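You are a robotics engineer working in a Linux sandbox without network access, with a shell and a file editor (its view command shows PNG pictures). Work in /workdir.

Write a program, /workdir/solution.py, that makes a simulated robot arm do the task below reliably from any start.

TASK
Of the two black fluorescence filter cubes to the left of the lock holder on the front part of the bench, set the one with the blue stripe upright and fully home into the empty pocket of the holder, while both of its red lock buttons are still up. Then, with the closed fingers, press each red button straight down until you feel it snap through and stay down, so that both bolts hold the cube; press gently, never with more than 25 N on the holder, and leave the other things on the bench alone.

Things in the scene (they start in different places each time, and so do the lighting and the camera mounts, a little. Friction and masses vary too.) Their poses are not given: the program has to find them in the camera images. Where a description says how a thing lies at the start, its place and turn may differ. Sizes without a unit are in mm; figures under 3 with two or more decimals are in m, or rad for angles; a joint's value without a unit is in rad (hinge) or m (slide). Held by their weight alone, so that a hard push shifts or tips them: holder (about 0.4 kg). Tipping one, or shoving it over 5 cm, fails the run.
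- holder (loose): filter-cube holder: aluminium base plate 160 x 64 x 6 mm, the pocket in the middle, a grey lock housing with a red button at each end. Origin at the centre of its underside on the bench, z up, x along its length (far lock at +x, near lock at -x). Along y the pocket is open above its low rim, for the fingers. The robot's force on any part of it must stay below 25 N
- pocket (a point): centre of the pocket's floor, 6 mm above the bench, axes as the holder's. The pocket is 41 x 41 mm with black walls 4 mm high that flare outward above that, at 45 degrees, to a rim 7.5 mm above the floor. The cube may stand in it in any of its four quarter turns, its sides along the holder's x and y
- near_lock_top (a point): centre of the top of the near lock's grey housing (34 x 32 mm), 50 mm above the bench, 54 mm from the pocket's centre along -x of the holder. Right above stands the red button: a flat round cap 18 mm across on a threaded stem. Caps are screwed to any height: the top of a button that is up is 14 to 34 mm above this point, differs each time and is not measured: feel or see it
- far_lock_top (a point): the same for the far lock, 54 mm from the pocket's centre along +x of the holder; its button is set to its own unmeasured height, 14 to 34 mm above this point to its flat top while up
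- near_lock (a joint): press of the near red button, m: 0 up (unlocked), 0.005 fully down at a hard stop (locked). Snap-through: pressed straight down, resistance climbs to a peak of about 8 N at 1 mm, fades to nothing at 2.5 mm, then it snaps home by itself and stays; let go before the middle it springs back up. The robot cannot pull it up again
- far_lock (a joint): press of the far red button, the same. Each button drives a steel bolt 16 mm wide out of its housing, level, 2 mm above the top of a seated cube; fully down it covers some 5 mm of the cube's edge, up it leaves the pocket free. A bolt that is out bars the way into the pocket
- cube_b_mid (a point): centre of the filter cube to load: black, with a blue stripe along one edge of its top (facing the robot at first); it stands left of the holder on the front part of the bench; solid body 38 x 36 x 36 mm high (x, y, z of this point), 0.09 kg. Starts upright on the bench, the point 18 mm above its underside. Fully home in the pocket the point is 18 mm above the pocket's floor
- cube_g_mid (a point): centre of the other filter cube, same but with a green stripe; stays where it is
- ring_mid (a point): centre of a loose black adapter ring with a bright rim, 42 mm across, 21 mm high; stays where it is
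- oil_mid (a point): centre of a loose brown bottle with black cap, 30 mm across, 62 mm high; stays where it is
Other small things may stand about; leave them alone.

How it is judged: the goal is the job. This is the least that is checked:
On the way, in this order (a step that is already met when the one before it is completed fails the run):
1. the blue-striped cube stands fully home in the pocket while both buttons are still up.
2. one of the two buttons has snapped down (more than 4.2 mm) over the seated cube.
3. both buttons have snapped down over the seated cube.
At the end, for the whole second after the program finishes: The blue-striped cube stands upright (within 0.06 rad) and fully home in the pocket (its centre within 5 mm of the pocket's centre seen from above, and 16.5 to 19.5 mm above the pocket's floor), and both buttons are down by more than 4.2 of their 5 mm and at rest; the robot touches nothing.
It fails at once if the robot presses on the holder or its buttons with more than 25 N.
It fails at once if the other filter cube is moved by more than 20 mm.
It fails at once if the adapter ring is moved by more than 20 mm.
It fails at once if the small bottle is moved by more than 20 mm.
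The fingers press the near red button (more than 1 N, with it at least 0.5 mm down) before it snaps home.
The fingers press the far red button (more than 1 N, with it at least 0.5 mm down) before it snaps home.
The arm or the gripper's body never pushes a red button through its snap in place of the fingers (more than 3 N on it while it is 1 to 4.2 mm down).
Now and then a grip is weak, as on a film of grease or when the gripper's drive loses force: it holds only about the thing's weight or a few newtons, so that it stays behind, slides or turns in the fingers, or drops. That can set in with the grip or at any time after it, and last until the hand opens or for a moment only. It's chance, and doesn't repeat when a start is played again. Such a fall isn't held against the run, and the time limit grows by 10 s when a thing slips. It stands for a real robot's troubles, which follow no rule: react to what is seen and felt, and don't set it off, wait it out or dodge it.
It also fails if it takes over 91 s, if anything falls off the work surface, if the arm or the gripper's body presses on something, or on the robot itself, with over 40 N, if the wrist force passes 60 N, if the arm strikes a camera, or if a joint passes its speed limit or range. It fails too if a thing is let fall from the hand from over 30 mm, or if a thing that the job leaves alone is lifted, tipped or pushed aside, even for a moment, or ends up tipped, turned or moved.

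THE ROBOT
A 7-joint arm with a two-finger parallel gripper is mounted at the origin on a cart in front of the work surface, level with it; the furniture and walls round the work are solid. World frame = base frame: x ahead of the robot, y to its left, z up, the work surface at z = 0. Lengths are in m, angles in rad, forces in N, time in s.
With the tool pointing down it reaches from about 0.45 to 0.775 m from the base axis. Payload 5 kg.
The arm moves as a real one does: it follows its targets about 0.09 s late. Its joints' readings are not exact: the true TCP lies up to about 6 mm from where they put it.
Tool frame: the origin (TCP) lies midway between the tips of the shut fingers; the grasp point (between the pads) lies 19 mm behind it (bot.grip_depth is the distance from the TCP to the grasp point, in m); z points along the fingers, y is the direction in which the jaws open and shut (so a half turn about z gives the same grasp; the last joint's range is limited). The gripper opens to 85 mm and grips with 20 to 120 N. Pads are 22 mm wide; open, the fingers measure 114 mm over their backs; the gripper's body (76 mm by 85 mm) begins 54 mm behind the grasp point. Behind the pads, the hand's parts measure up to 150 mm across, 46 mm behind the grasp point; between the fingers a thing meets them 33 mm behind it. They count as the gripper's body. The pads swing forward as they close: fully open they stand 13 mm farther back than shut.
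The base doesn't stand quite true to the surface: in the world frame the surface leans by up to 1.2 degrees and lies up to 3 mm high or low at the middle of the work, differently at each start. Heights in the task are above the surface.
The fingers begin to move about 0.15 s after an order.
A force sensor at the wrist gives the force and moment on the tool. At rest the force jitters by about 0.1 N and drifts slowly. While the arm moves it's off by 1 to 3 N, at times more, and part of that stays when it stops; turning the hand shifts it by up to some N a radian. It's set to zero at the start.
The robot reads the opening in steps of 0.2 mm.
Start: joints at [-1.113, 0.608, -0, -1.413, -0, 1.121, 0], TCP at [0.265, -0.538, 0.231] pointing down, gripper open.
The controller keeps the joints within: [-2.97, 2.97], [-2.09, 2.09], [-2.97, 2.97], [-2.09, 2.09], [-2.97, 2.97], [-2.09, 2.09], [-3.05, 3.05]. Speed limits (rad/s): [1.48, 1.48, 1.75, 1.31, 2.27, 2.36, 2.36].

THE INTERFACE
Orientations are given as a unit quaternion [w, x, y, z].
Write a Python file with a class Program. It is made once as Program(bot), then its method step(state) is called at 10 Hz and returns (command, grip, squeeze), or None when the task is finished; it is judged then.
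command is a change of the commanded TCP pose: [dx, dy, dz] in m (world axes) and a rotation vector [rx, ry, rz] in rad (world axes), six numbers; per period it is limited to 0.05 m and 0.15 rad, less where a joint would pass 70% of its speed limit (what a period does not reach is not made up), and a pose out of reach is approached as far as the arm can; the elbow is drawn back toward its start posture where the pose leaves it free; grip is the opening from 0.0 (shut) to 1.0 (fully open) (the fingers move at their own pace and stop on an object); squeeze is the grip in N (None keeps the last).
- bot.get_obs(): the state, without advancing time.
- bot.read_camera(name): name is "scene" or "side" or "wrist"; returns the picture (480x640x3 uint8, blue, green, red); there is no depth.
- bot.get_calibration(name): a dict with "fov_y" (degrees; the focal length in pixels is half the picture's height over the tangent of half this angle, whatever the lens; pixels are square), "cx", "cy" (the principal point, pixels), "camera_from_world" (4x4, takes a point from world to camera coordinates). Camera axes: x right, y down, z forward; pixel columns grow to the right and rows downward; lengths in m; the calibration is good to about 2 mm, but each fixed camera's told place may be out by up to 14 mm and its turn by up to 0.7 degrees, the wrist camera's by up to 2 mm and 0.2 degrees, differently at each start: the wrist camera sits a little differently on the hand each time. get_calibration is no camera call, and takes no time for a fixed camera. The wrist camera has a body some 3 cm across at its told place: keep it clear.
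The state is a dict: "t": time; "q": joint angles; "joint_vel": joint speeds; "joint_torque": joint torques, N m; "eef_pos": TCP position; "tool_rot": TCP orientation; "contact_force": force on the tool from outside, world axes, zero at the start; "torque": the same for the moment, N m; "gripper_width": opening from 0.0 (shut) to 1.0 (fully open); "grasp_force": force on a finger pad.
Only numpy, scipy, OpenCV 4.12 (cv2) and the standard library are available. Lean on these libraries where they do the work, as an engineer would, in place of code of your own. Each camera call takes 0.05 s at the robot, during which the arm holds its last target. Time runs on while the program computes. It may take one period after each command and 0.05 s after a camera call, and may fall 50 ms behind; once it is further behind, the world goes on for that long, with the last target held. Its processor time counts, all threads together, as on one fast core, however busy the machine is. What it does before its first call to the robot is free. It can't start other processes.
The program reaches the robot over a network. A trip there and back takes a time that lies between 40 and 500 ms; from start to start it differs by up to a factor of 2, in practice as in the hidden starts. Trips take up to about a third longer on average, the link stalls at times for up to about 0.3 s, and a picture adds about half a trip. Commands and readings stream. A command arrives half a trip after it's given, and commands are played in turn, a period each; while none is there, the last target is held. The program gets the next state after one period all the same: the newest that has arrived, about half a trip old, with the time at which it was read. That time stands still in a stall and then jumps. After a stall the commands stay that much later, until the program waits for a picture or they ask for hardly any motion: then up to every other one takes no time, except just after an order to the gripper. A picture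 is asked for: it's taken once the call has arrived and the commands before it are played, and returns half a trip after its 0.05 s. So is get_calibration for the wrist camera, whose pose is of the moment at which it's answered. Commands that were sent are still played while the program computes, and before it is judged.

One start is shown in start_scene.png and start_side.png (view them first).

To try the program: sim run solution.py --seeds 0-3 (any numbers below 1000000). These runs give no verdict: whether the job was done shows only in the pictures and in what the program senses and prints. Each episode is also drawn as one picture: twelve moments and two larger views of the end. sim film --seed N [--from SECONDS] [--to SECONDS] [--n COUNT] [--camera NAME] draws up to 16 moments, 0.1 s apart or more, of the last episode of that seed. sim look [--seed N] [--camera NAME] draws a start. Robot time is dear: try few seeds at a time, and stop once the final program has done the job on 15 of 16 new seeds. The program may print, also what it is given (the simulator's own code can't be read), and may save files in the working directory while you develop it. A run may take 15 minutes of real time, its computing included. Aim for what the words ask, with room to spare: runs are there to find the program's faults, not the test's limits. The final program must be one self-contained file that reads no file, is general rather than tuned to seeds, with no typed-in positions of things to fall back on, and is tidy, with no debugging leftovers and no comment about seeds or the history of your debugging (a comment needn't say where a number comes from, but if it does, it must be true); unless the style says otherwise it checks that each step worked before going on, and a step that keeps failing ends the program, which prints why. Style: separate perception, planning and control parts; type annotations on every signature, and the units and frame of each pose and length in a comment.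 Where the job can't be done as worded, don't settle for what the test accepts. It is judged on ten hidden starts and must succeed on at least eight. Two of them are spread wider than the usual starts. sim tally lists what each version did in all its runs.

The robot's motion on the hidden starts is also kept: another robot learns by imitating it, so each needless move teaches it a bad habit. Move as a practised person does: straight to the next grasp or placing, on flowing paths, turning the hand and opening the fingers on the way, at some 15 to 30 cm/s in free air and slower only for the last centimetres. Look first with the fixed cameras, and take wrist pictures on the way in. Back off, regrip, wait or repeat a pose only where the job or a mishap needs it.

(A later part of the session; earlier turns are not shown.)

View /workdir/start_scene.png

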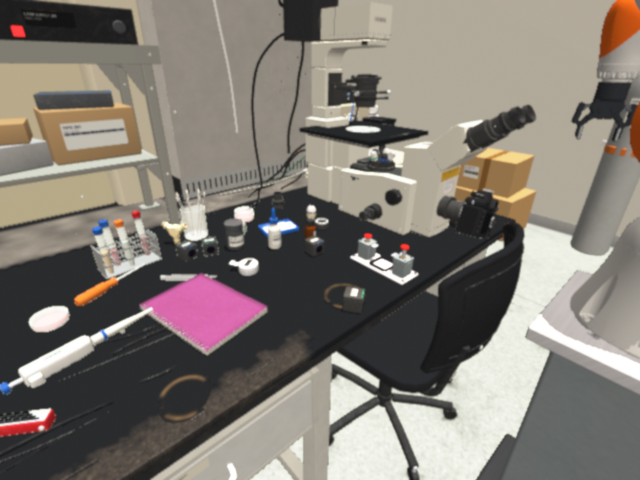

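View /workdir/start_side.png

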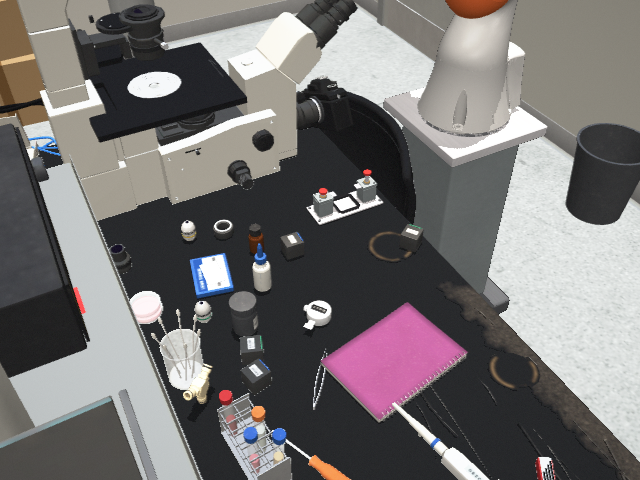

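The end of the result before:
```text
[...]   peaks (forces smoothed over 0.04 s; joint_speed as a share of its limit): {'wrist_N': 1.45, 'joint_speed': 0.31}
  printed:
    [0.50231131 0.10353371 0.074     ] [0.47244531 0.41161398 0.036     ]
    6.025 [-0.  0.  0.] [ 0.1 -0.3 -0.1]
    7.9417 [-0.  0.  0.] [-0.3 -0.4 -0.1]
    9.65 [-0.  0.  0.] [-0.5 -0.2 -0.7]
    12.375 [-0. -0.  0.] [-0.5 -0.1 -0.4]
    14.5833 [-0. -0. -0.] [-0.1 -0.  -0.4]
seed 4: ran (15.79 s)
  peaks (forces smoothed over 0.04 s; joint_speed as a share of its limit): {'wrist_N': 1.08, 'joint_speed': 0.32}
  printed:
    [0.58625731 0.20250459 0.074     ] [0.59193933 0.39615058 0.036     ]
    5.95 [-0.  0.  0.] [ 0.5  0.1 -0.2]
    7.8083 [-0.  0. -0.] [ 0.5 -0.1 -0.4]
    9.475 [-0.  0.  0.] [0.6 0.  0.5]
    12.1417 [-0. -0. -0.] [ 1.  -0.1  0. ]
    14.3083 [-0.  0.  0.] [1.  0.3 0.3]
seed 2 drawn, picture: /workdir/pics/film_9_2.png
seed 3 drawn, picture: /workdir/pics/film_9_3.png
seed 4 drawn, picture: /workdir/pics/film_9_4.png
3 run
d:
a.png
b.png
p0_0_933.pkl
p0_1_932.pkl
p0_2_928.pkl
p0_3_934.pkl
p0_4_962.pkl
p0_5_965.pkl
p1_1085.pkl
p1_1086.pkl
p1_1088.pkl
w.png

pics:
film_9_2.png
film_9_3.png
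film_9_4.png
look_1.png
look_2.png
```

```bash
cd /workdir; cat > v3.py <<'E'
import pickle,glob,cv2,numpy as np
rows=[]
for f in sorted(glob.glob('d/p1_*')):
    d=pickle.load(open(f,'rb'));rows.append(np.vstack([d['pics'][i][0] for i in (0,1,3,4)]))
cv2.imwrite('d/a.png',np.hstack(rows))
E
python3 v3.py
```

View /workdir/d/a.png

View /workdir/pics/film_9_3.png

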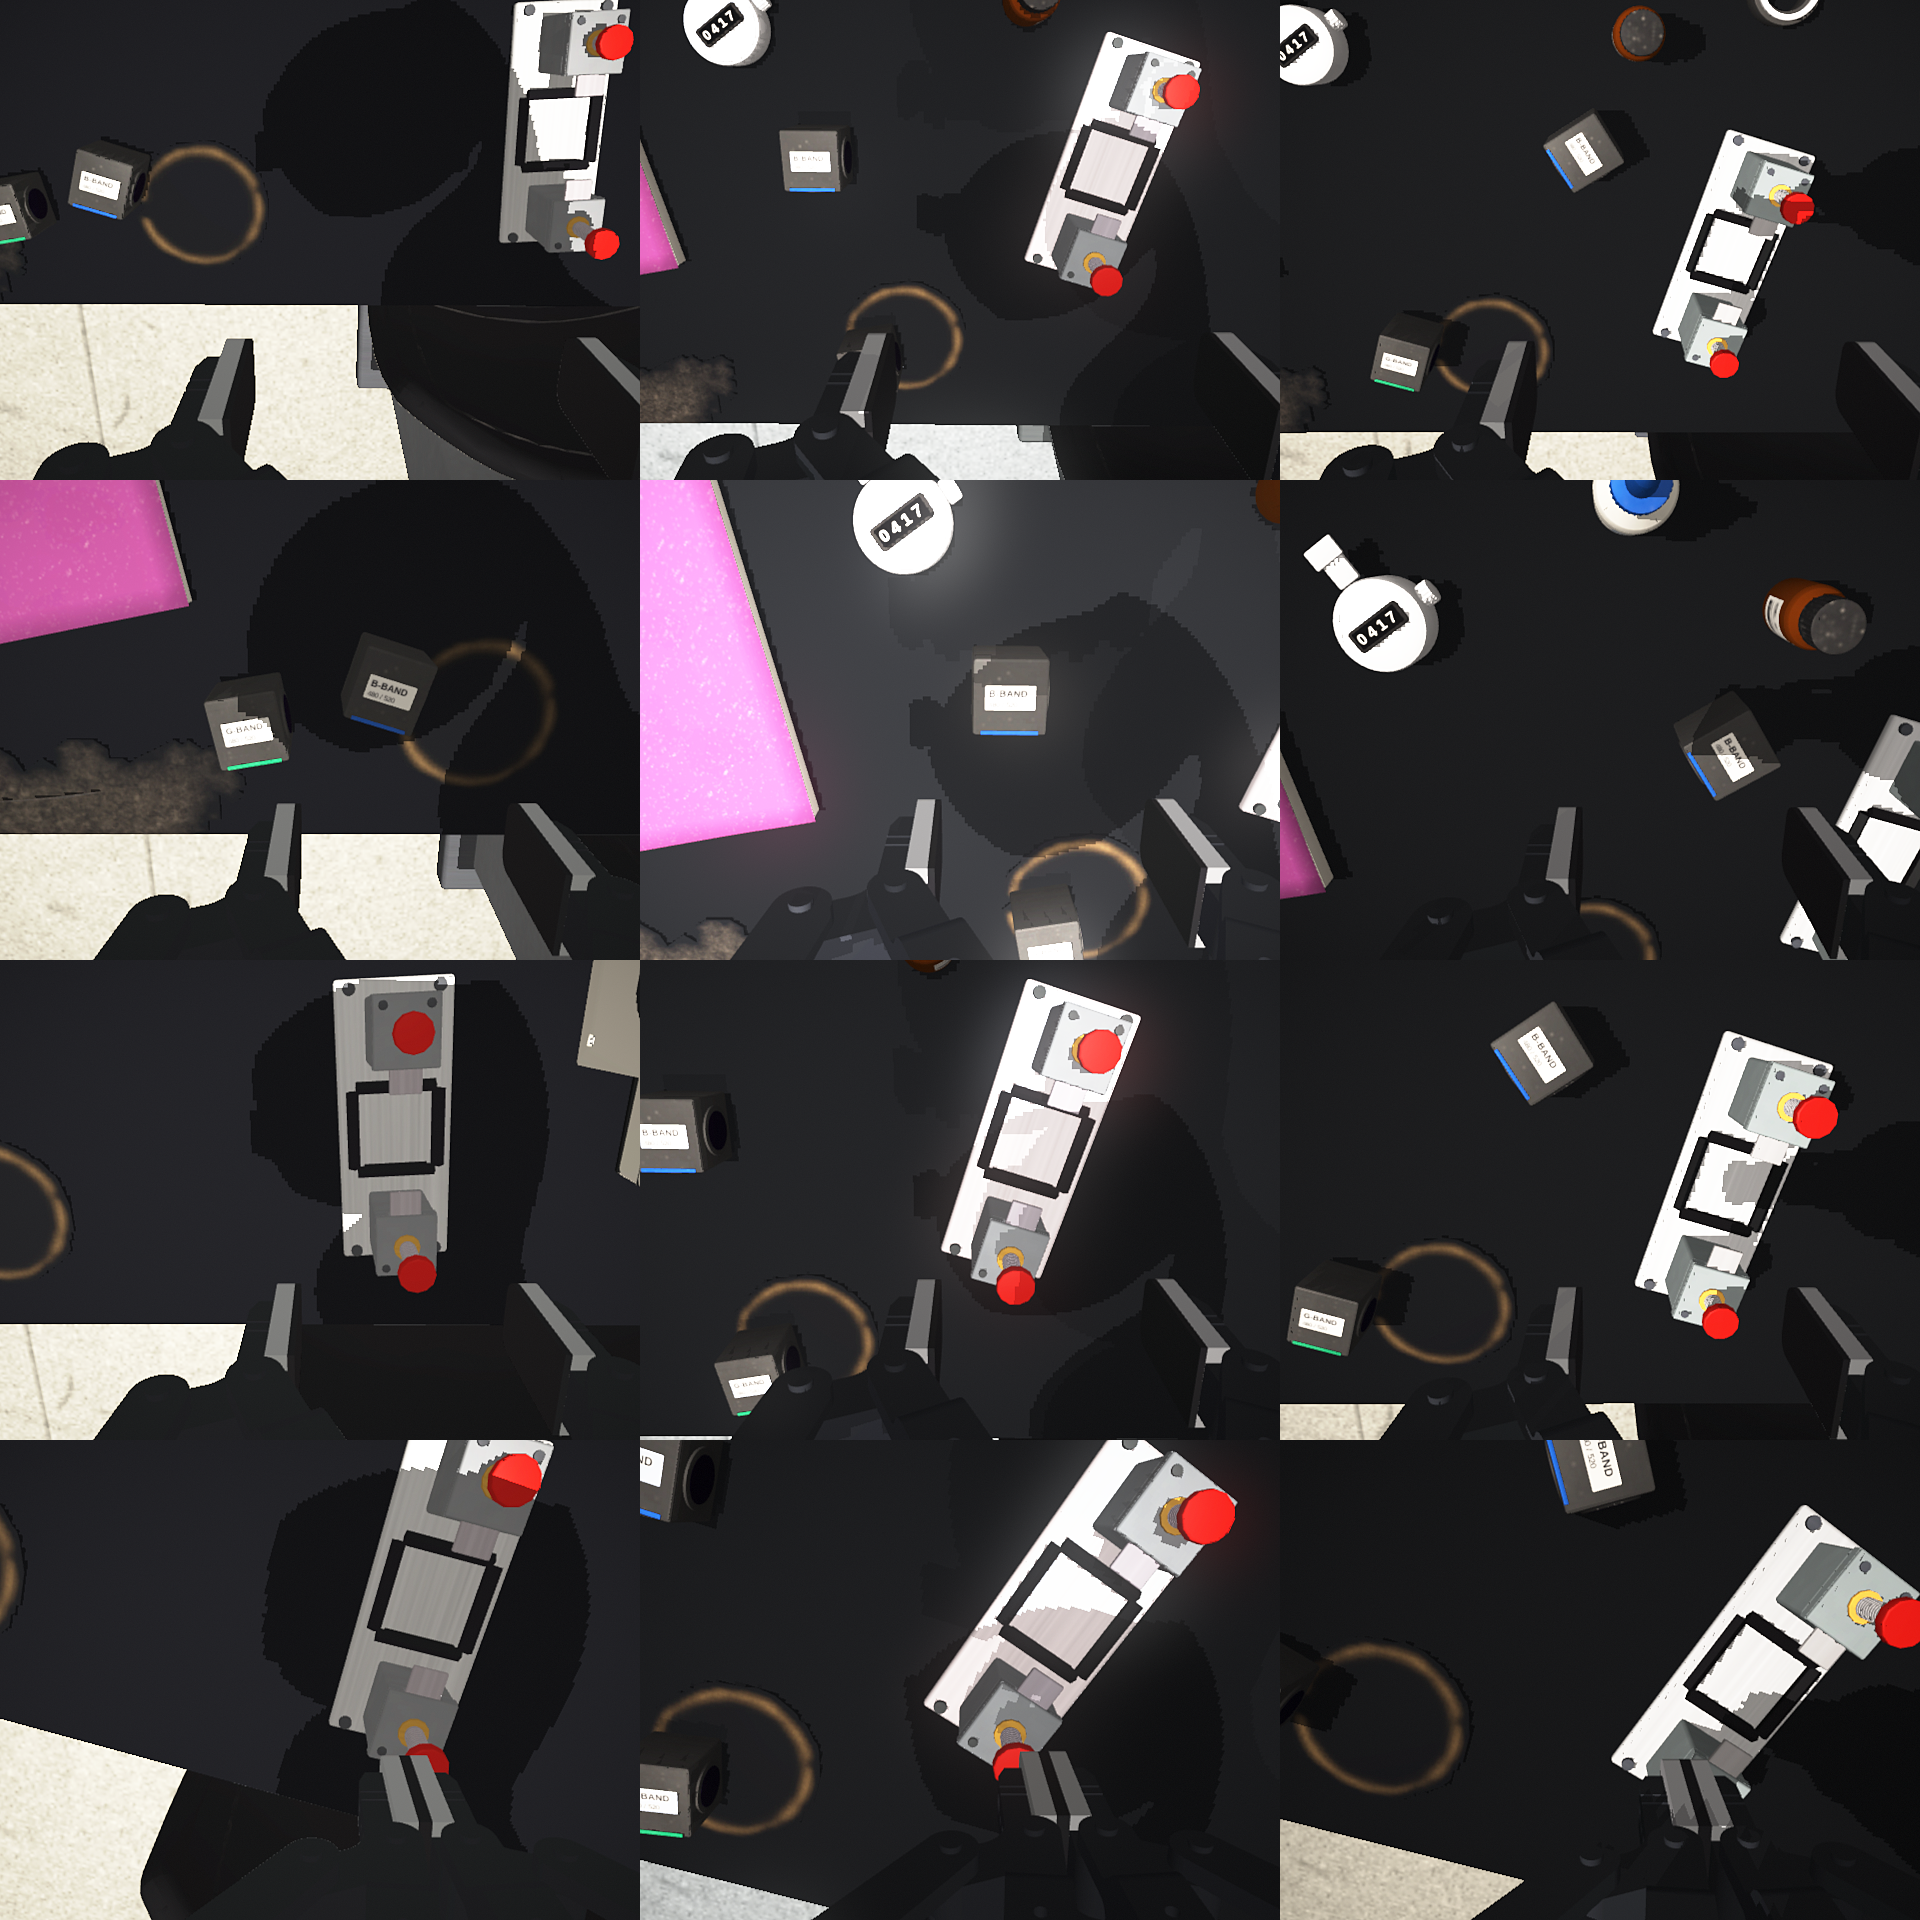

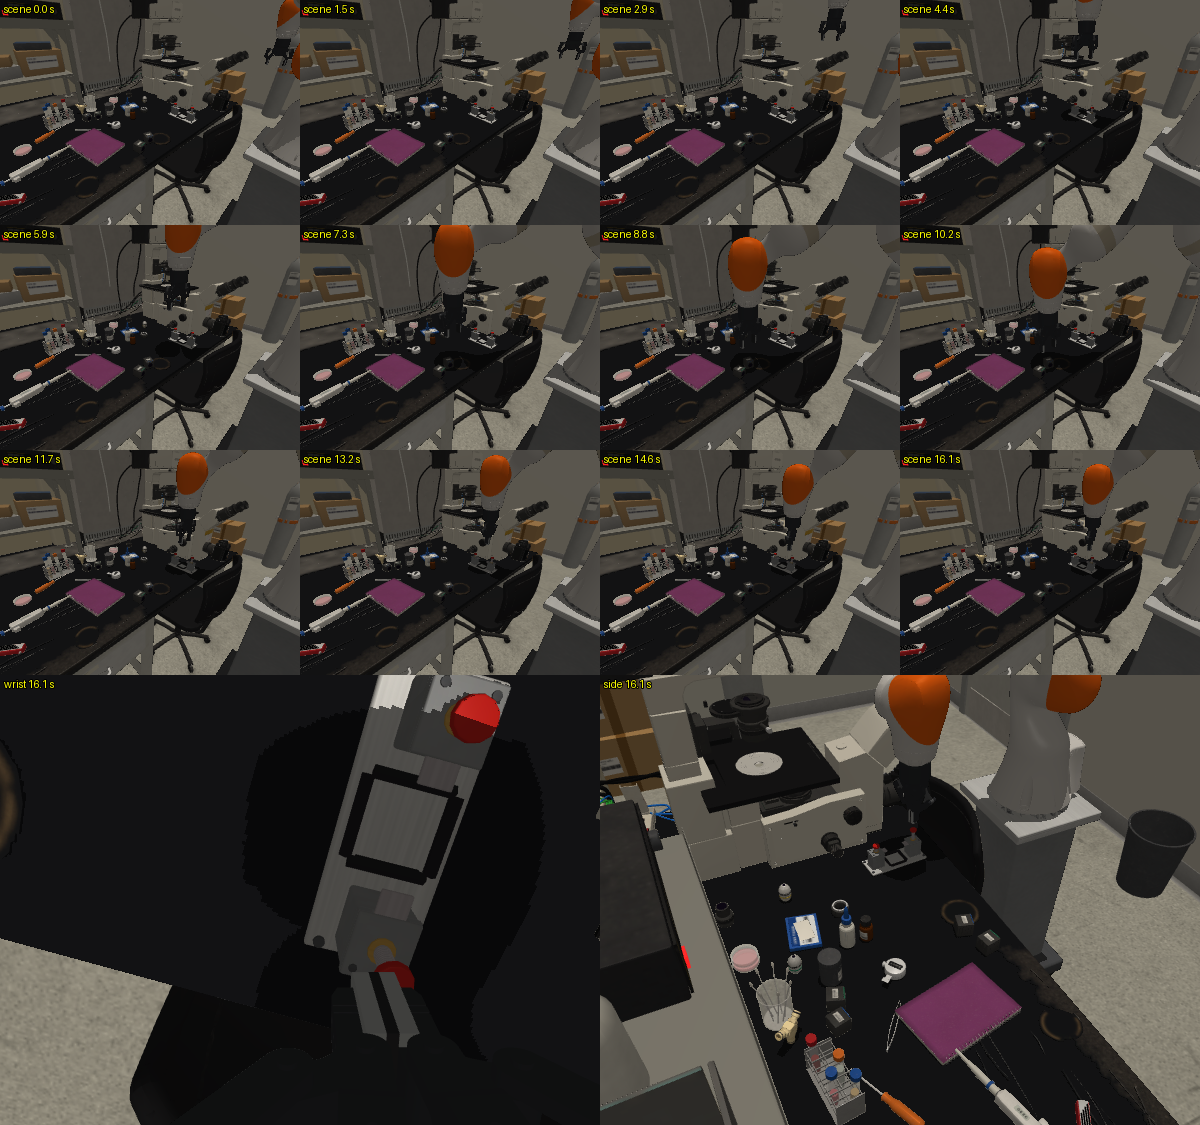

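```bash
cd /workdir; cat > v3.py <<'E'
import pickle,glob,cv2,numpy as np
D=[pickle.load(open(f,'rb')) for f in sorted(glob.glob('d/p1_*'))]
g=lambda im:(255*(im/255.)**.6).astype(np.uint8)
cv2.imwrite('d/a.png',np.hstack([g(d['pics'][2][0]) for d in D]))
z=lambda im,x,y,w,h,s:cv2.resize(g(im[y:y+h,x:x+w]),None,fx=s,fy=s,interpolation=cv2.INTER_CUBIC)
cv2.imwrite('d/b.png',np.vstack([np.hstack([z(D[0]['pics'][3][0],280,0,240,340,3),z(D[1]['pics'][4][0],270,0,340,340,3)]),np.hstack([z(D[2]['pics'][3][0],200,30,145,130,4),z(D[1]['pics'][3][0],0,100,145,130,4),z(D[0]['pics'][1][0],320,140,145,130,4)])]))
E
python3 v3.py
```

View /workdir/d/a.png

View /workdir/d/b.png

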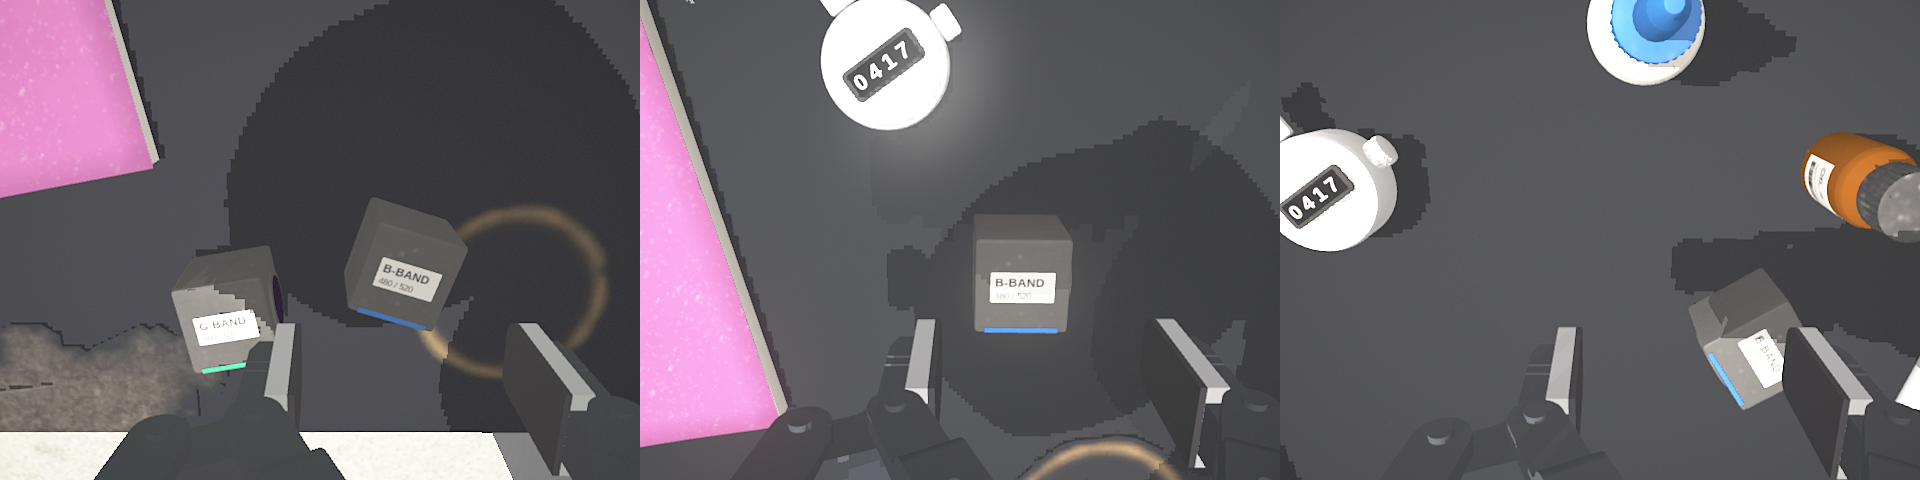

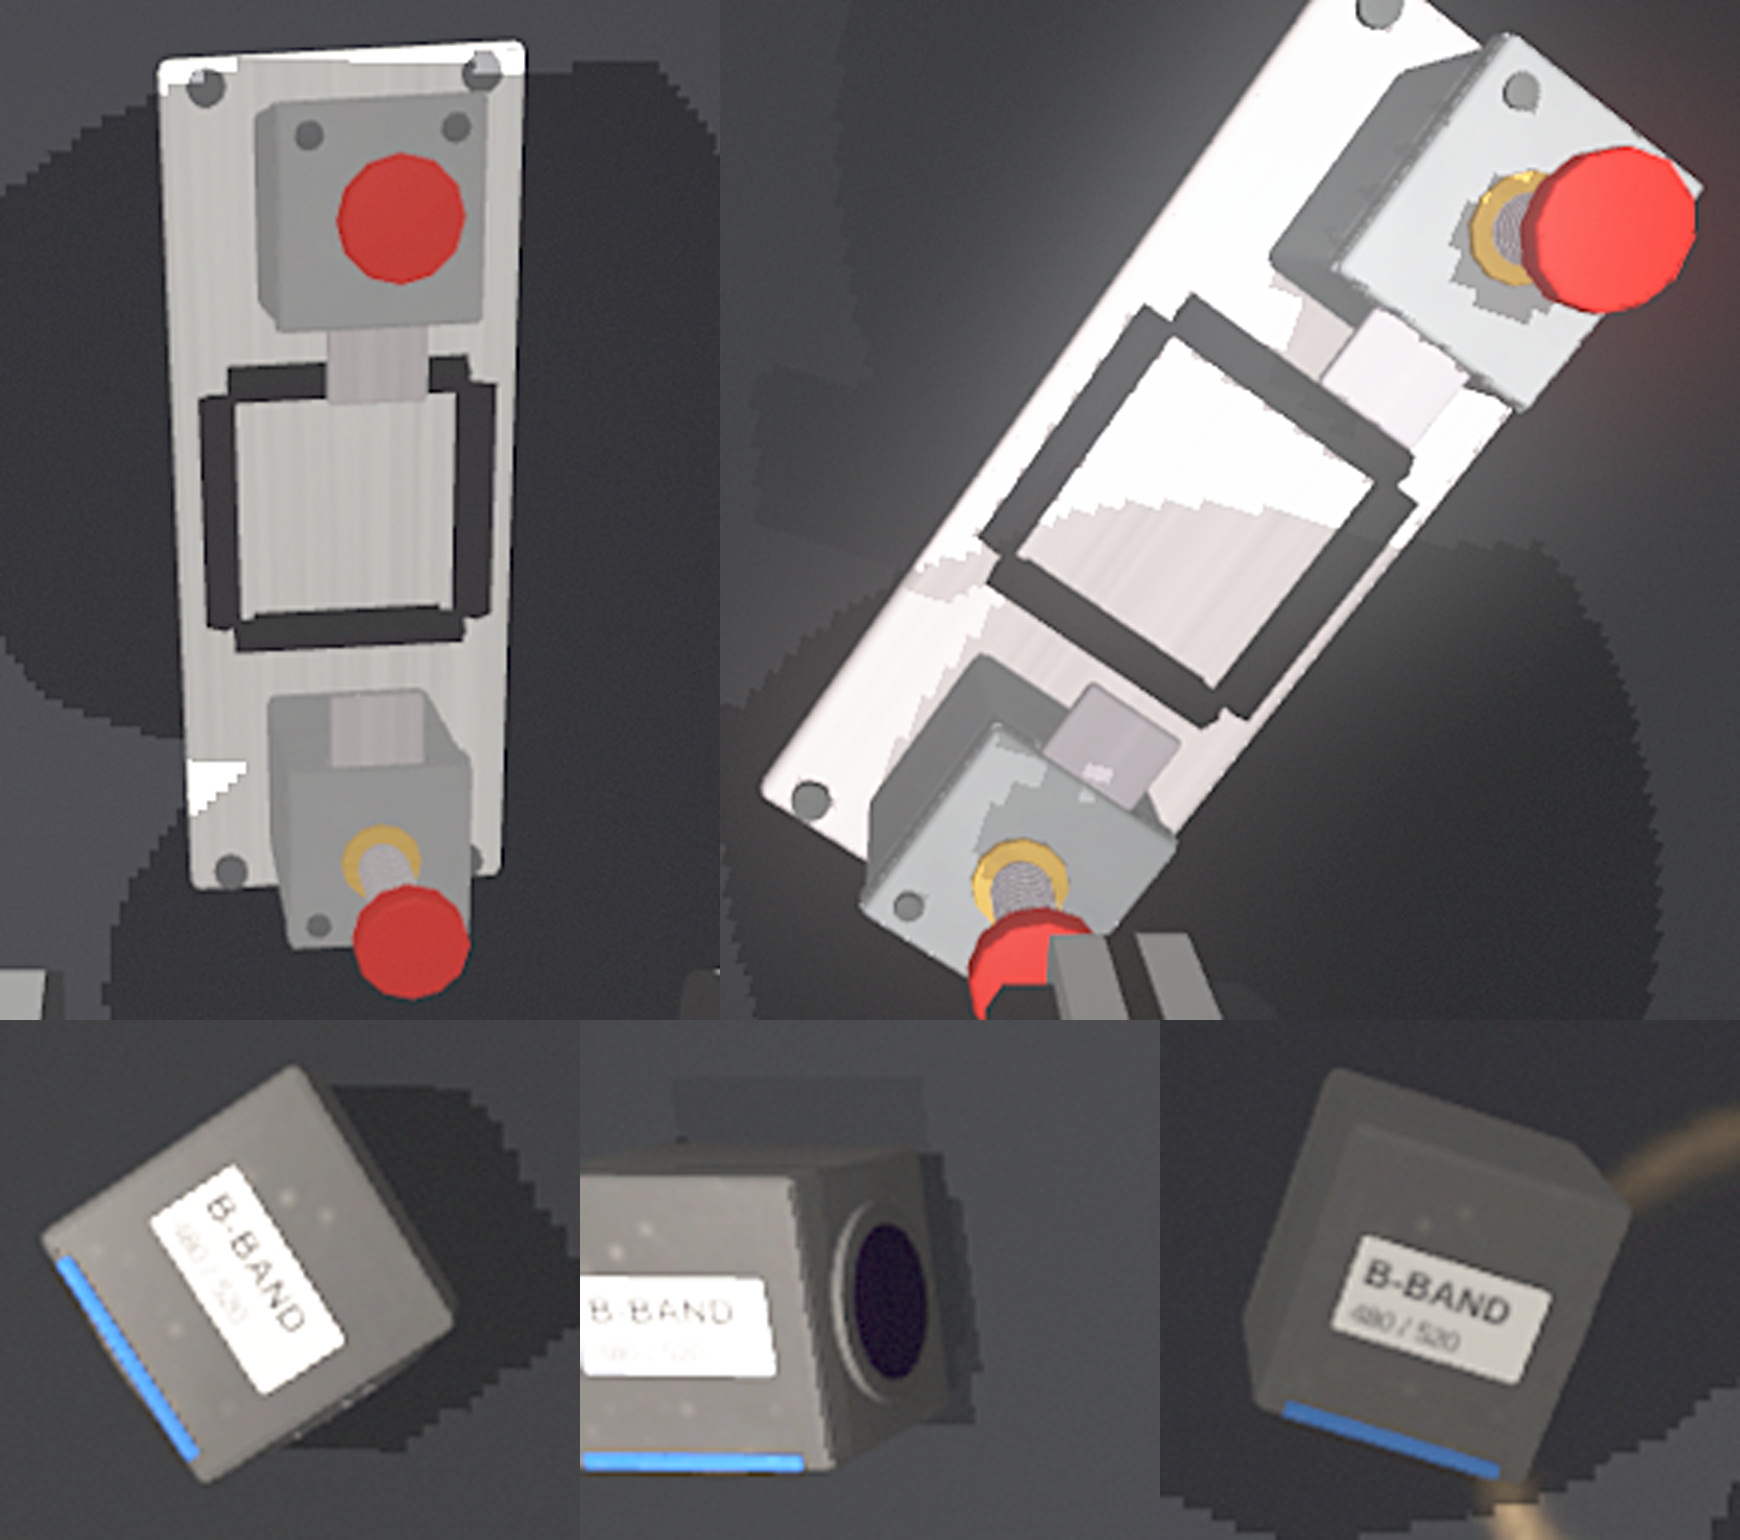

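```bash
cd /workdir; cat > p_geom.py <<'E'
"""Load the blue-striped filter cube into the lock holder and press both lock buttons.

Units are m, rad, N and s throughout.  Frames:
  world   the robot's base frame
  tool    origin at the TCP, z along the fingers, y along the jaws' travel
  holder  origin under the pocket on the bench, x along the plate, z up; as the holder
          stands flat, its plane z = 0 is also the bench
  cube    origin at its centre, z up, the stripe along the -x edge of the top
The file has four parts: geometry, perception, planning and control.
"""
from __future__ import annotations

import itertools
from dataclasses import dataclass, replace
from typing import Any, Callable, Generator, Iterator, Sequence

import cv2
import numpy as np
from scipy.ndimage import gaussian_filter1d
from scipy.optimize import least_squares
from scipy.spatial.transform import Rotation, Slerp

Array = np.ndarray

# ======================================================================================
# Geometry
# ======================================================================================

UP = np.array([0.0, 0.0, 1.0])
CUBE_HALF = np.array([0.019, 0.018, 0.018])      # m, cube frame
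CUBE_TOP = 2 * CUBE_HALF[2]                      # m above its underside
LABEL_HALF = (0.006, 0.013)                      # m, cube x and y
STRIPE_X, STRIPE_HALF = -0.018, (0.001, 0.0145)  # m, cube frame
PLATE_HALF = np.array([0.080, 0.032, 0.003])     # m, holder frame
FLOOR_Z, WALL_Z, RIM_Z = 0.006, 0.010, 0.0135    # m, holder frame
POCKET_HALF = 0.0205                             # m, holder x and y
LOCK_X = (-0.054, 0.054)                         # m, holder frame: near and far lock
CAP_RADIUS, CAP_THICKNESS = 0.009, 0.004         # m
CAP_LOW, CAP_HIGH = 0.064, 0.084                 # m, holder z: range of a raised cap's top
BUTTON_TRAVEL = 0.005                            # m
MAX_OPENING = 0.085                              # m


class TaskError(Exception):
    """A step of the job cannot be completed; the message says why."""


@dataclass(frozen=True)
class Pose:
    """A child frame in a parent frame: origin `p` (m, parent) and rotation matrix `r`."""
    p: Array
    r: Array

    @staticmethod
    def at(p: Sequence[float] | Array, yaw: float = 0.0) -> Pose:
        """Upright frame at `p` (m), turned by `yaw` (rad) about the parent's z."""
        return Pose(np.array(p, float), Rotation.from_rotvec(yaw * UP).as_matrix())

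    def __matmul__(self, child: Pose) -> Pose:
        return Pose(self.apply(child.p), self.r @ child.r)

    def apply(self, points: Sequence[float] | Array) -> Array:
        """Points (m) from the child frame into the parent frame."""
        return np.asarray(points) @ self.r.T + self.p

    def inv(self) -> Pose:
        return Pose(-self.p @ self.r, self.r.T)

    def moved(self, shift: Sequence[float] | Array) -> Pose:
        """The same frame shifted by `shift` (m, parent axes)."""
        return Pose(self.p + shift, self.r)

    def nudged(self, twist: Array) -> Pose:
        """Shifted (m) and turned (rotation vector, rad) by `twist`, in its own axes."""
        return Pose(self.apply(twist[:3]), self.r @ cv2.Rodrigues(twist[3:])[0])

    @property
    def yaw(self) -> float:
        """Heading of the x axis in the parent frame, rad."""
        return float(np.arctan2(self.r[1, 0], self.r[0, 0]))

    @property
    def tilt(self) -> float:
        """Angle between the z axis and the parent's z axis, rad."""
        return float(np.arccos(np.clip(self.r[2, 2], -1.0, 1.0)))


POINTING_DOWN = Pose(np.zeros(3), np.diag([1.0, -1.0, -1.0]))  # tool in an upright frame


def turn_between(a: Pose, b: Pose) -> Array:
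    """Rotation vector (rad, parent axes) that turns `a` into `b`."""
    return Rotation.from_matrix(b.r @ a.r.T).as_rotvec()


@dataclass(frozen=True)
class Box:
    """A solid box: the pose of its centre and its half sizes (m, own axes)."""
    pose: Pose
    half: Array

    @staticmethod
    def at(centre: Sequence[float] | Array, half: Sequence[float] | Array) -> Box:
        return Box(Pose.at(centre), np.array(half, float))

    def placed(self, frame: Pose) -> Box:
        """The same box in the parent of `frame`."""
        return Box(frame @ self.pose, self.half)

    def points(self) -> Array:
        """Corners, edge centres and face centres (m, parent frame)."""
        return self.pose.apply(np.array(list(itertools.product((-1, 0, 1), repeat=3))) * self.half)

    def distance(self, points: Array) -> Array:
        """Signed distance (m) from the box to points (m, parent frame)."""
        beyond = np.abs(self.pose.inv().apply(points)) - self.half
        return np.linalg.norm(np.maximum(beyond, 0), axis=-1) + np.minimum(beyond.max(axis=-1), 0)

    def hides(self, eye: Array, points: Array) -> Array:
        """Which points the box hides from `eye` (all m, parent frame)."""
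        local = self.pose.inv()
        start = local.apply(eye)
        rays = local.apply(points) - start + 1e-12
        low, high = (-self.half - start) / rays, (self.half - start) / rays
        enter, leave = np.minimum(low, high).max(axis=1), np.maximum(low, high).min(axis=1)
        return (enter < leave) & (enter < 1) & (leave > 0)


def hand_boxes(opening: float) -> list[Box]:
    """The hand (tool frame) with its jaws `opening` (m) apart."""
    boxes = [Box.at((0, 0, -0.11), (0.038, 0.043, 0.037))]
    for side in (-1, 1):
        boxes += [Box.at((0, side * (opening / 2 + 0.0065), -0.019), (0.011, 0.0065, 0.019)),
                  Box.at((0, side * (opening / 2 + 0.011), -0.048), (0.019, 0.018, 0.010)),
                  Box.at((0, side * 0.040, -0.080), (0.019, 0.030, 0.022))]
    return boxes


def lock_boxes(cap_tops: Sequence[float] | Array) -> list[Box]:
    """Housings, withdrawn bolts and buttons (holder frame) for cap tops at `cap_tops` (m)."""
    boxes = []
    for x, top in zip(LOCK_X, cap_tops):
        boxes += [Box.at((x, 0, 0.028), (0.017, 0.016, 0.022)),
                  Box.at((np.sign(x) * 0.031, 0, 0.046), (0.006, 0.008, 0.002)),
                  Box.at((x, 0, top - 0.007), (CAP_RADIUS, CAP_RADIUS, 0.007))]
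    return boxes


E
cat > p_perc.py <<'E'
# ======================================================================================
# Perception
# ======================================================================================

# Colour channels, as weights on (blue, green, red).
GREY = np.array([1.0, 1.0, 1.0]) / 3
WARM_GREY = np.array([-0.5, 0.5, 1.0])
REDNESS = np.array([-0.5, -0.5, 1.0])
BLUENESS = np.array([1.0, -0.5, -0.5])
GREENNESS = np.array([0.0, 1.0, -1.0])

# The front part of the bench, within the arm's reach (m, world).
FRONT_X, FRONT_Y, FRONT_REACH = (0.36, 0.78), (0.0, 0.66), 0.82


@dataclass(frozen=True)
class View:
    """A picture with the camera that took it."""
    image: Array                 # float32; blue, green, red
    matrix: Array                # pinhole matrix, pixels
    pose: Pose                   # camera in world
    hand: tuple[Box, ...] = ()   # parts of the hand that block the view, world

    def project(self, points: Array) -> Array:
        """Pixels of points (m, world)."""
        rays = (points - self.pose.p) @ self.pose.r @ self.matrix.T
        return rays[..., :2] / rays[..., 2:]

    def ray(self, pixel: Array) -> Array:
        """Unit direction (world) through a pixel."""
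        ray = self.pose.r @ np.linalg.solve(self.matrix, np.append(pixel, 1.0))
        return ray / np.linalg.norm(ray)

    def on_plane(self, pixel: Array, plane: Pose) -> Array:
        """Where a pixel's ray meets the xy plane of `plane` (world); m, world."""
        ray, normal = self.ray(pixel), plane.r[:, 2]
        return self.pose.p + ray * ((plane.p - self.pose.p) @ normal) / (ray @ normal)

    def sample(self, pixels: Array) -> Array:
        """Colours at a two-dimensional array of pixels."""
        return cv2.remap(self.image, pixels.astype(np.float32), None, cv2.INTER_LINEAR,
                         borderMode=cv2.BORDER_REPLICATE)

    def sees(self, points: Array, blockers: Sequence[Box] = (), border: float = 4.0) -> Array:
        """Which points (m, world) are in the picture, `border` pixels in, and not hidden."""
        pixels = self.project(points)
        size = np.array(self.image.shape[1::-1])
        seen = np.all((pixels > border) & (pixels < size - 1 - border), axis=1)
        for box in (*self.hand, *blockers):
            seen &= ~box.hides(self.pose.p, points)
        return seen

    def pixels_per_metre(self, point: Array) -> float:
        """Scale of the picture at a point (m, world)."""
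        return float(self.matrix[0, 0] / ((point - self.pose.p) @ self.pose.r[:, 2]))


def pinhole(calibration: dict[str, Any]) -> tuple[Array, Pose]:
    """Pinhole matrix (pixels) and camera pose (world) from a calibration record."""
    focal = 240 / np.tan(np.radians(calibration["fov_y"]) / 2)
    matrix = np.array([[focal, 0, calibration["cx"]], [0, focal, calibration["cy"]], [0, 0, 1]])
    from_world = np.array(calibration["camera_from_world"])
    return matrix, Pose(from_world[:3, 3], from_world[:3, :3]).inv()


def on_front_of_bench(point: Array) -> bool:
    """Whether a point (m, world) lies over the reachable front part of the bench."""
    return bool(FRONT_X[0] < point[0] < FRONT_X[1] and FRONT_Y[0] < point[1] < FRONT_Y[1]
                and np.hypot(*point[:2]) < FRONT_REACH)


def blobs(view: View, mask: Array, plane: Pose, areas: tuple[float, float]) -> list[Array]:
    """Centres (m, world, on `plane`) of the mask's blobs whose apparent area (m^2) fits."""
    _, _, stats, centres = cv2.connectedComponentsWithStats(mask.astype(np.uint8))
    found = []
    for pixels, centre in zip(stats[1:, cv2.CC_STAT_AREA], centres[1:]):
        if pixels < 2 or view.ray(centre)[2] > -0.1:
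            continue
        point = view.on_plane(centre, plane)
        if on_front_of_bench(point) and areas[0] < pixels / view.pixels_per_metre(point) ** 2 < areas[1]:
            found.append(point)
    return found


def spot_caps(view: View) -> Array | None:
    """The near and the far red cap (m, world), taken to be at their middle height."""
    blue, green, red = cv2.split(view.image)
    mask = (red > 70) & (red > 2.2 * green) & (red > 2.2 * blue) & (green < blue + 0.14 * red)
    caps = blobs(view, mask, Pose.at((CAP_LOW + CAP_HIGH) / 2 * UP), (60e-6, 600e-6))
    pairs = [(abs(np.linalg.norm(a - b) - 2 * LOCK_X[1]), a, b)
             for a, b in itertools.permutations(caps, 2) if a[0] < b[0]]
    error, near, far = min(pairs, key=lambda pair: pair[0], default=(np.inf, None, None))
    return np.array([near, far]) if error < 0.05 else None


def spot_cubes(view: View, stripe_colour: Array, bench: Pose) -> list[tuple[float, Pose]]:
    """Score and pose (world) of cubes on `bench` with such a stripe beside a white label."""
    colour = view.image @ stripe_colour.astype(np.float32)
    mask = (colour > 14) & (colour > 0.2 * cv2.cvtColor(view.image, cv2.COLOR_BGR2GRAY))
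    # Probes on the top face (m, cube axes, from the stripe's centre).
    along = np.linspace(-0.010, 0.010, 5)
    stripe = [(0.0, y) for y in along]
    label = [(x - STRIPE_X, y) for x in (-0.003, 0.003) for y in along]
    dark = [(x - STRIPE_X, y) for x in (-0.012, 0.013) for y in along]
    probes = np.pad(np.array(stripe + label + dark), ((0, 0), (0, 1)))
    turns = bench.r @ Rotation.from_rotvec(np.outer(np.radians(np.arange(0, 360, 4)), UP)).as_matrix()
    found = []
    for centre in blobs(view, mask, bench.moved(CUBE_TOP * UP), (10e-6, 330e-6)):
        seen = view.sample(view.project(centre + probes @ turns.transpose(0, 2, 1)))
        tint = np.mean(seen[:, :5] @ stripe_colour, axis=1)
        white = np.median(seen[:, 5:15].min(axis=2), axis=1)
        black = np.quantile(seen[:, 15:].max(axis=2), 0.75, axis=1)
        scores = np.maximum(tint, 0) * (white - black) / (white + black + 1)
        best = int(np.argmax(scores))
        if scores[best] > 1.5:
            middle = centre - turns[best] @ (STRIPE_X, 0, CUBE_HALF[2])
            found.append((float(scores[best]), Pose(middle, turns[best])))
    return sorted(found, key=lambda item: -item[0])


def fuse(views: Sequence[View], points: Sequence[Array]) -> Array:
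    """The point (m, world) at the height of `points` nearest to all the views' rays to them."""
    rays = [view.ray(view.project(point)) for view, point in zip(views, points)]
    weights = [(np.eye(3) - np.outer(ray, ray))[:2, :2] for ray in rays]
    xy = np.linalg.solve(sum(weights), sum(w @ point[:2] for w, point in zip(weights, points)))
    return np.append(xy, points[0][2])


def holder_under(caps: Array) -> Pose:
    """Holder pose (world) under the near and the far cap (m, world)."""
    span = caps[1] - caps[0]
    return Pose.at(caps.mean(axis=0) * (1, 1, 0), np.arctan2(span[1], span[0]))


def rough_holder(views: Sequence[View]) -> Pose | None:
    """Holder pose (world) from the fixed cameras, to some 2 cm."""
    seen = [(view, caps) for view in views if (caps := spot_caps(view)) is not None]
    if not seen:
        return None
    cameras = [view for view, _ in seen]
    return holder_under(np.array([fuse(cameras, [caps[i] for _, caps in seen]) for i in (0, 1)]))


def rough_cube(views: Sequence[View], stripe_colour: Array) -> Pose | None:
    """Pose (world) of the cube with such a stripe from the fixed cameras, to some 2 cm."""
    seen = [(score, view, pose) for view in views
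            for score, pose in spot_cubes(view, stripe_colour, Pose.at((0, 0, 0)))]
    groups = [(one,) for one in seen]
    groups += [(a, b) for a, b in itertools.combinations(seen, 2)
               if a[1] is not b[1] and np.linalg.norm(a[2].p - b[2].p) < 0.09]
    if not groups:
        return None
    scores, cameras, poses = zip(*max(groups, key=lambda g: len(g) * sum(one[0] for one in g)))
    return Pose(fuse(cameras, [pose.p for pose in poses]), poses[int(np.argmax(scores))].r)


@dataclass(frozen=True)
class Edge:
    """Points on a model's edge, across which a colour channel falls going `outward`."""
    points: Array     # m, model frame
    tangent: Array    # directions along the edge, model frame
    outward: Array    # directions to the darker side, model frame
    channel: Array    # colour weights
    contrast: float   # least fall, as a share of the brighter side


def straight_edge(middle: Array, reach: Array, outward: Array, channel: Array, contrast: float,
                  count: int) -> Edge:
    """The edge from `middle - reach` to `middle + reach` (m, model frame)."""
    points = middle + np.outer(np.linspace(-1, 1, count), reach)
    return Edge(points, np.tile(reach / np.linalg.norm(reach), (count, 1)),
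                np.tile(outward, (count, 1)), channel, contrast)


SIDES = [(np.array([x, y, 0.0]), np.array([-y, x, 0.0])) for x, y in ((1, 0), (0, 1), (-1, 0), (0, -1))]


def rectangle_edges(centre: Sequence[float], half: Sequence[float], channel: Array,
                    contrast: float) -> list[Edge]:
    """Outline of a level, bright rectangle (m, model frame)."""
    size = np.append(half, 0.0)
    return [straight_edge(centre + out * size, 0.8 * along * size, out, channel, contrast,
                          max(3, round(abs(along @ size) / 0.001))) for out, along in SIDES]


def outline_edges(centre: Array, half: Array, eye: Array, channel: Array, contrast: float,
                  spacing: float) -> list[Edge]:
    """Level edges of the silhouette of a bright box as seen from `eye` (m, model frame)."""
    edges = []
    for out, along in SIDES:
        side_seen = out @ (eye - centre) > abs(out @ half)
        middle = centre + (out + (-UP if side_seen else UP)) * half
        reach = along * (half - 0.004)
        edges.append(straight_edge(middle, reach, out, channel, contrast,
                                   round(2 * np.linalg.norm(reach) / spacing)))
    return edges


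def cube_edges(eye: Array) -> list[Edge]:
    """Label, stripe and silhouette of the blue cube from `eye` (m, cube frame)."""
    return (rectangle_edges((0, 0, CUBE_HALF[2]), LABEL_HALF, GREY, 0.3)
            + rectangle_edges((STRIPE_X, 0, CUBE_HALF[2]), STRIPE_HALF, BLUENESS, 0.5)
            + outline_edges(np.zeros(3), CUBE_HALF - 0.0003, eye, WARM_GREY, 0.25, 0.004))


def holder_edges(eye: Array) -> list[Edge]:
    """The plate's silhouette and both borders of the black pocket wall from `eye` (m, holder)."""
    edges = outline_edges(PLATE_HALF * UP, PLATE_HALF, eye, GREY, 0.55, 0.003)
    for out, along in SIDES:
        inner = POCKET_HALF * out + (WALL_Z if out @ eye > POCKET_HALF else FLOOR_Z) * UP
        edges.append(straight_edge(inner, 0.017 * along, out, GREY, 0.55, 12))
    return edges


def cap_edges(eye: Array) -> list[Edge]:
    """Silhouette of a red cap from `eye` (m, from the centre of the cap's top)."""
    angles = np.linspace(0, 2 * np.pi, 36, endpoint=False)
    out = np.column_stack([np.cos(angles), np.sin(angles), np.zeros_like(angles)])
    points = CAP_RADIUS * out - np.outer(out @ eye > CAP_RADIUS, CAP_THICKNESS * UP)
    return [Edge(points, np.cross(UP, out), out, REDNESS, 0.6)]


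def match_edges(view: View, pose: Pose, edges: Sequence[Edge], blockers: Sequence[Box],
                reach: float) -> tuple[Array, Array, Array, int]:
    """Look for a model's edges within `reach` pixels of where `pose` (world) puts them.

    Returns the matched points (m, model frame), their pixels, the edge normals in the
    picture, and how many points were in sight.
    """
    points, tangent, outward = (np.vstack([getattr(edge, name) for edge in edges])
                                for name in ("points", "tangent", "outward"))
    owner = np.repeat(np.arange(len(edges)), [len(edge.points) for edge in edges])
    channel = np.array([edge.channel for edge in edges])[owner]
    contrast = np.array([edge.contrast for edge in edges])[owner]
    pixels = view.project(pose.apply(points))
    normal = (view.project(pose.apply(points + 1e-4 * tangent)) - pixels)[:, ::-1] * (1, -1)
    normal *= np.sign(np.sum(normal * (view.project(pose.apply(points + 1e-4 * outward)) - pixels),
                             axis=1, keepdims=True)) / np.linalg.norm(normal, axis=1, keepdims=True)

    steps = np.arange(-reach - 2, reach + 2.1, 0.5)
    colours = view.sample(pixels[:, None] + steps[:, None] * normal[:, None])
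    profile = gaussian_filter1d(np.einsum("nsc,nc->ns", colours, channel), 1.0, axis=1)
    fall = profile[:, :-4] - profile[:, 4:]
    share = (profile[:, :-8] - profile[:, 8:]) / np.maximum(profile[:, :-8], 20)
    before, middle, after, offsets = fall[:, 1:-3], fall[:, 2:-2], fall[:, 3:-1], steps[4:-4]
    is_edge = (middle >= before) & (middle > after) & (middle > 5) & (share > contrast[:, None])
    score = is_edge * np.minimum(share, 1) * np.exp(-(offsets / reach) ** 2)
    best = np.arange(len(points)), score.argmax(axis=1)
    curvature = np.minimum(before[best] - 2 * middle[best] + after[best], -1e-6)
    offset = offsets[best[1]] + 0.25 * (before[best] - after[best]) / curvature

    in_sight = view.sees(pose.apply(points), blockers)
    keep = in_sight & is_edge[best]
    return points[keep], (pixels + offset[:, None] * normal)[keep], normal[keep], int(in_sight.sum())


def fit_pose(view: View, guess: Pose, model: Callable[[Array], list[Edge]], spread: Sequence[float],
             reaches: Sequence[float], blockers: Callable[[Pose], list[Box]] = lambda pose: []
             ) -> tuple[Pose, float]:
    """Fit a model's edges to the picture; returns its pose (world) and the share that matches.

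    `spread` is how far `guess` (world) may be out along (m) and about (rad) its own axes,
    `reaches` the search distance (m) of each round.
    """
    scale = np.array(spread)
    state = np.zeros(6)
    for reach in reaches:
        pose = guess.nudged(state * scale)
        points, pixels, normals, in_sight = match_edges(
            view, pose, model(pose.inv().apply(view.pose.p)), blockers(pose),
            max(2, round(reach * view.pixels_per_metre(pose.p))))
        if len(points) < 12:
            return guess, 0.0

        def misfit(x: Array) -> Array:
            """Distances from the edges in pixels, then the pull toward the guess."""
            gaps = view.project(guess.nudged(x * scale).apply(points)) - pixels
            return np.append(np.sum(gaps * normals, axis=1), PRIOR_WEIGHT * x)

        result = least_squares(misfit, state, loss="soft_l1" if reach > reaches[-1] else "cauchy",
                               f_scale=0.7, max_nfev=10, xtol=1e-3, ftol=1e-3)
        state = result.x
    return guess.nudged(state * scale), float(np.sum(np.abs(result.fun[:-6]) < 1.0) / in_sight)


PRIOR_WEIGHT = 1.0
E
cat > t1.py <<'E'
exec(open('p_geom.py').read()+open('p_perc.py').read())
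import pickle,glob,time
def V(im,c,st=None):
    m,p=pinhole(c);h=()
    if st is not None:
        T=Pose(st['eef_pos'],Rotation.from_quat(st['tool_rot'],scalar_first=True).as_matrix());h=tuple(b.placed(T) for b in hand_boxes(st['gripper_width']*.085))
    return View(im.astype(np.float32),m,p,h)
np.set_printoptions(precision=4,suppress=True,linewidth=160)
def rect(v,pose,z,hx,hy,s):
    X,Y=np.meshgrid(np.arange(hx,-hx,-s)-s/2,np.arange(hy,-hy,-s)-s/2,indexing='ij')
    return v.sample(v.project(pose.apply(np.dstack([X,Y,X*0+z]))))
if __name__=='__main__':
  for f in sorted(glob.glob('d/p0_*')):
    d=pickle.load(open(f,'rb'));vs=[V(*d[n]) for n in('scene','side')];t=time.time()
    h=rough_holder(vs);c=rough_cube(vs,BLUENESS);g=rough_cube(vs,GREENNESS)
    print(f,h.p,round(h.yaw,2),c.p,round(c.yaw,2),g and g.p,[[round(s,1) for s,_ in spot_cubes(v,k,Pose.at((0,0,0)))] for v in vs for k in(BLUENESS,GREENNESS)],round(time.time()-t,3))
  RC=[];RH=[]
  for f in sorted(glob.glob('d/p1_*')):
    d=pickle.load(open(f,'rb'));print(f);H=None
    for i,pc in enumerate(d['pics']):
        v=V(*pc);caps=spot_caps(v)
        if caps is not None and i in(0,3):
            t=time.time();H,q=fit_pose(v,holder_under(caps),holder_edges,[.01,.01,.01,.015,.015,.1],[.009,.004,.002,.001],lambda p:[b.placed(p) for b in lock_boxes([.074,.074])])
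            cs=[fit_pose(v,H@Pose.at((x,0,.074)),cap_edges,[1e-5,1e-5,.01,1e-5,1e-5,1e-5],[.006,.003,.001]) for x in LOCK_X]
            print(' H',i,H.p,Rotation.from_matrix(H.r).as_rotvec(),round(q,2),[(round((H.inv()@c).p[2],4),round(q,2)) for c,q in cs],round(time.time()-t,3))
            if i==3: RH.append(rect(v,H,.0135,.045,.04,.0001))
        for s,c in spot_cubes(v,BLUENESS,H)[:1]:
            C,q=fit_pose(v,c,cube_edges,[.005,.005,.005,.002,.002,.1],[.003,.0015,.001])
            print(' C',i,round(s),C.p,round(C.yaw,3),(H.inv()@C).p[2].round(4),round(q,2))
            if i in(2,3) and q>.3:RC.append(rect(v,C,.018,.025,.025,.0001))
  g=lambda im:(255*(im/255.)**.6).astype(np.uint8)
  cv2.imwrite('d/a.png',g(np.hstack(RH)));cv2.imwrite('d/b.png',g(np.hstack(RC[:4])))
E
sed -i '1s/.*/import sys,types;__import__("builtins");exec(open("p_geom.py").read()+open("p_perc.py").read())/' t1.py; python3 t1.py
```

```text
d/p0_0_933.pkl [0.5554 0.1134 0.    ] 0.29 [0.5194 0.2587 0.018 ] 0.21 [0.4919 0.3827 0.018 ] [[8.5], [13.4], [22.9], [22.3, 10.7]] 0.107
d/p0_1_932.pkl [0.5417 0.1863 0.    ] -0.33 [0.6147 0.288  0.018 ] -0.98 [0.4672 0.4185 0.018 ] [[3.3, 2.9, 2.0], [11.5], [26.4], [24.8, 11.9]] 0.094
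d/p0_2_928.pkl [0.5142 0.1269 0.    ] -0.41 [0.5389 0.2974 0.018 ] 0.35 [0.4513 0.3958 0.018 ] [[11.5], [10.7], [26.7], [25.9, 9.4]] 0.064
d/p0_3_934.pkl [0.5068 0.1126 0.    ] 0.14 [0.4751 0.4106 0.018 ] -0.35 [0.4538 0.4802 0.018 ] [[12.8], [20.8], [29.6], [26.8, 14.0]] 0.058
d/p0_4_962.pkl [0.5892 0.2023 0.    ] -0.23 [0.5955 0.3992 0.018 ] 0.07 [0.4461 0.3681 0.018 ] [[13.6], [19.2], [27.2], [23.6, 12.4]] 0.062
d/p0_5_965.pkl [0.6542 0.1495 0.    ] -0.2 [0.5418 0.4446 0.018 ] -0.98 [0.5862 0.3815 0.018 ] [[9.9], [7.4], [29.2], [27.6, 14.6]] 0.064
d/p1_1085.pkl
 H 0 [ 0.505   0.103  -0.0069] [0.0163 0.0114 0.0373] 0.95 [(np.float64(0.074), 0.0), (np.float64(0.0689), 0.31)] 0.137
 C 0 60 [0.4733 0.4049 0.0143] -0.308 0.0159 0.77
 C 1 42 [0.4741 0.4025 0.0164] -0.311 0.0181 0.8
 C 2 47 [0.4744 0.403  0.0178] -0.31 0.0195 0.76
 H 3 [ 0.5061  0.1064 -0.0022] [ 0.0122 -0.0197  0.0507] 1.0 [(np.float64(0.0836), 0.83), (np.float64(0.0678), 1.0)] 0.121
d/p1_1086.pkl
 H 0 [0.5828 0.2052 0.004 ] [ 0.0562 -0.0094 -0.2945] 0.92 [(np.float64(0.0742), 0.14), (np.float64(0.067), 0.25)] 0.121
 C 0 43 [0.5898 0.4018 0.0115] -0.016 -0.0032 0.75
 C 1 41 [0.5916 0.3976 0.0208] -0.026 0.0063 0.67
 C 2 62 [0.5915 0.3973 0.0212] -0.034 0.0067 0.68
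 H 3 [0.583  0.2058 0.0036] [ 0.0208  0.0027 -0.2972] 0.93 [(np.float64(0.0809), 0.19), (np.float64(0.0694), 0.33)] 0.13
 C 3 53 [0.5928 0.398  0.0247] -0.009 0.017 0.72
 C 4 43 [0.5925 0.3898 0.0219] 0.005 0.0145 0.36
d/p1_1088.pkl
 H 0 [ 0.5319  0.1701 -0.0006] [ 0.0504 -0.0054 -0.295 ] 0.97 [(np.float64(0.074), 0.0), (np.float64(0.0761), 0.42)] 0.098
 C 0 53 [0.6057 0.2747 0.0138] -1.021 0.0083 0.9
 C 1 56 [0.6053 0.2738 0.0181] -1.021 0.0127 0.9
 C 2 36 [0.6069 0.2755 0.0229] -1.051 0.0174 0.73
 H 3 [ 0.5323  0.1705 -0.0005] [ 0.0572 -0.0104 -0.2937] 0.89 [(np.float64(0.074), 0.0), (np.float64(0.0749), 0.86)] 0.108
 C 3 59 [0.607  0.2755 0.015 ] -1.014 0.0083 0.87
 C 4 71 [0.6082 0.2743 0.0188] -1.017 0.0121 0.68
```

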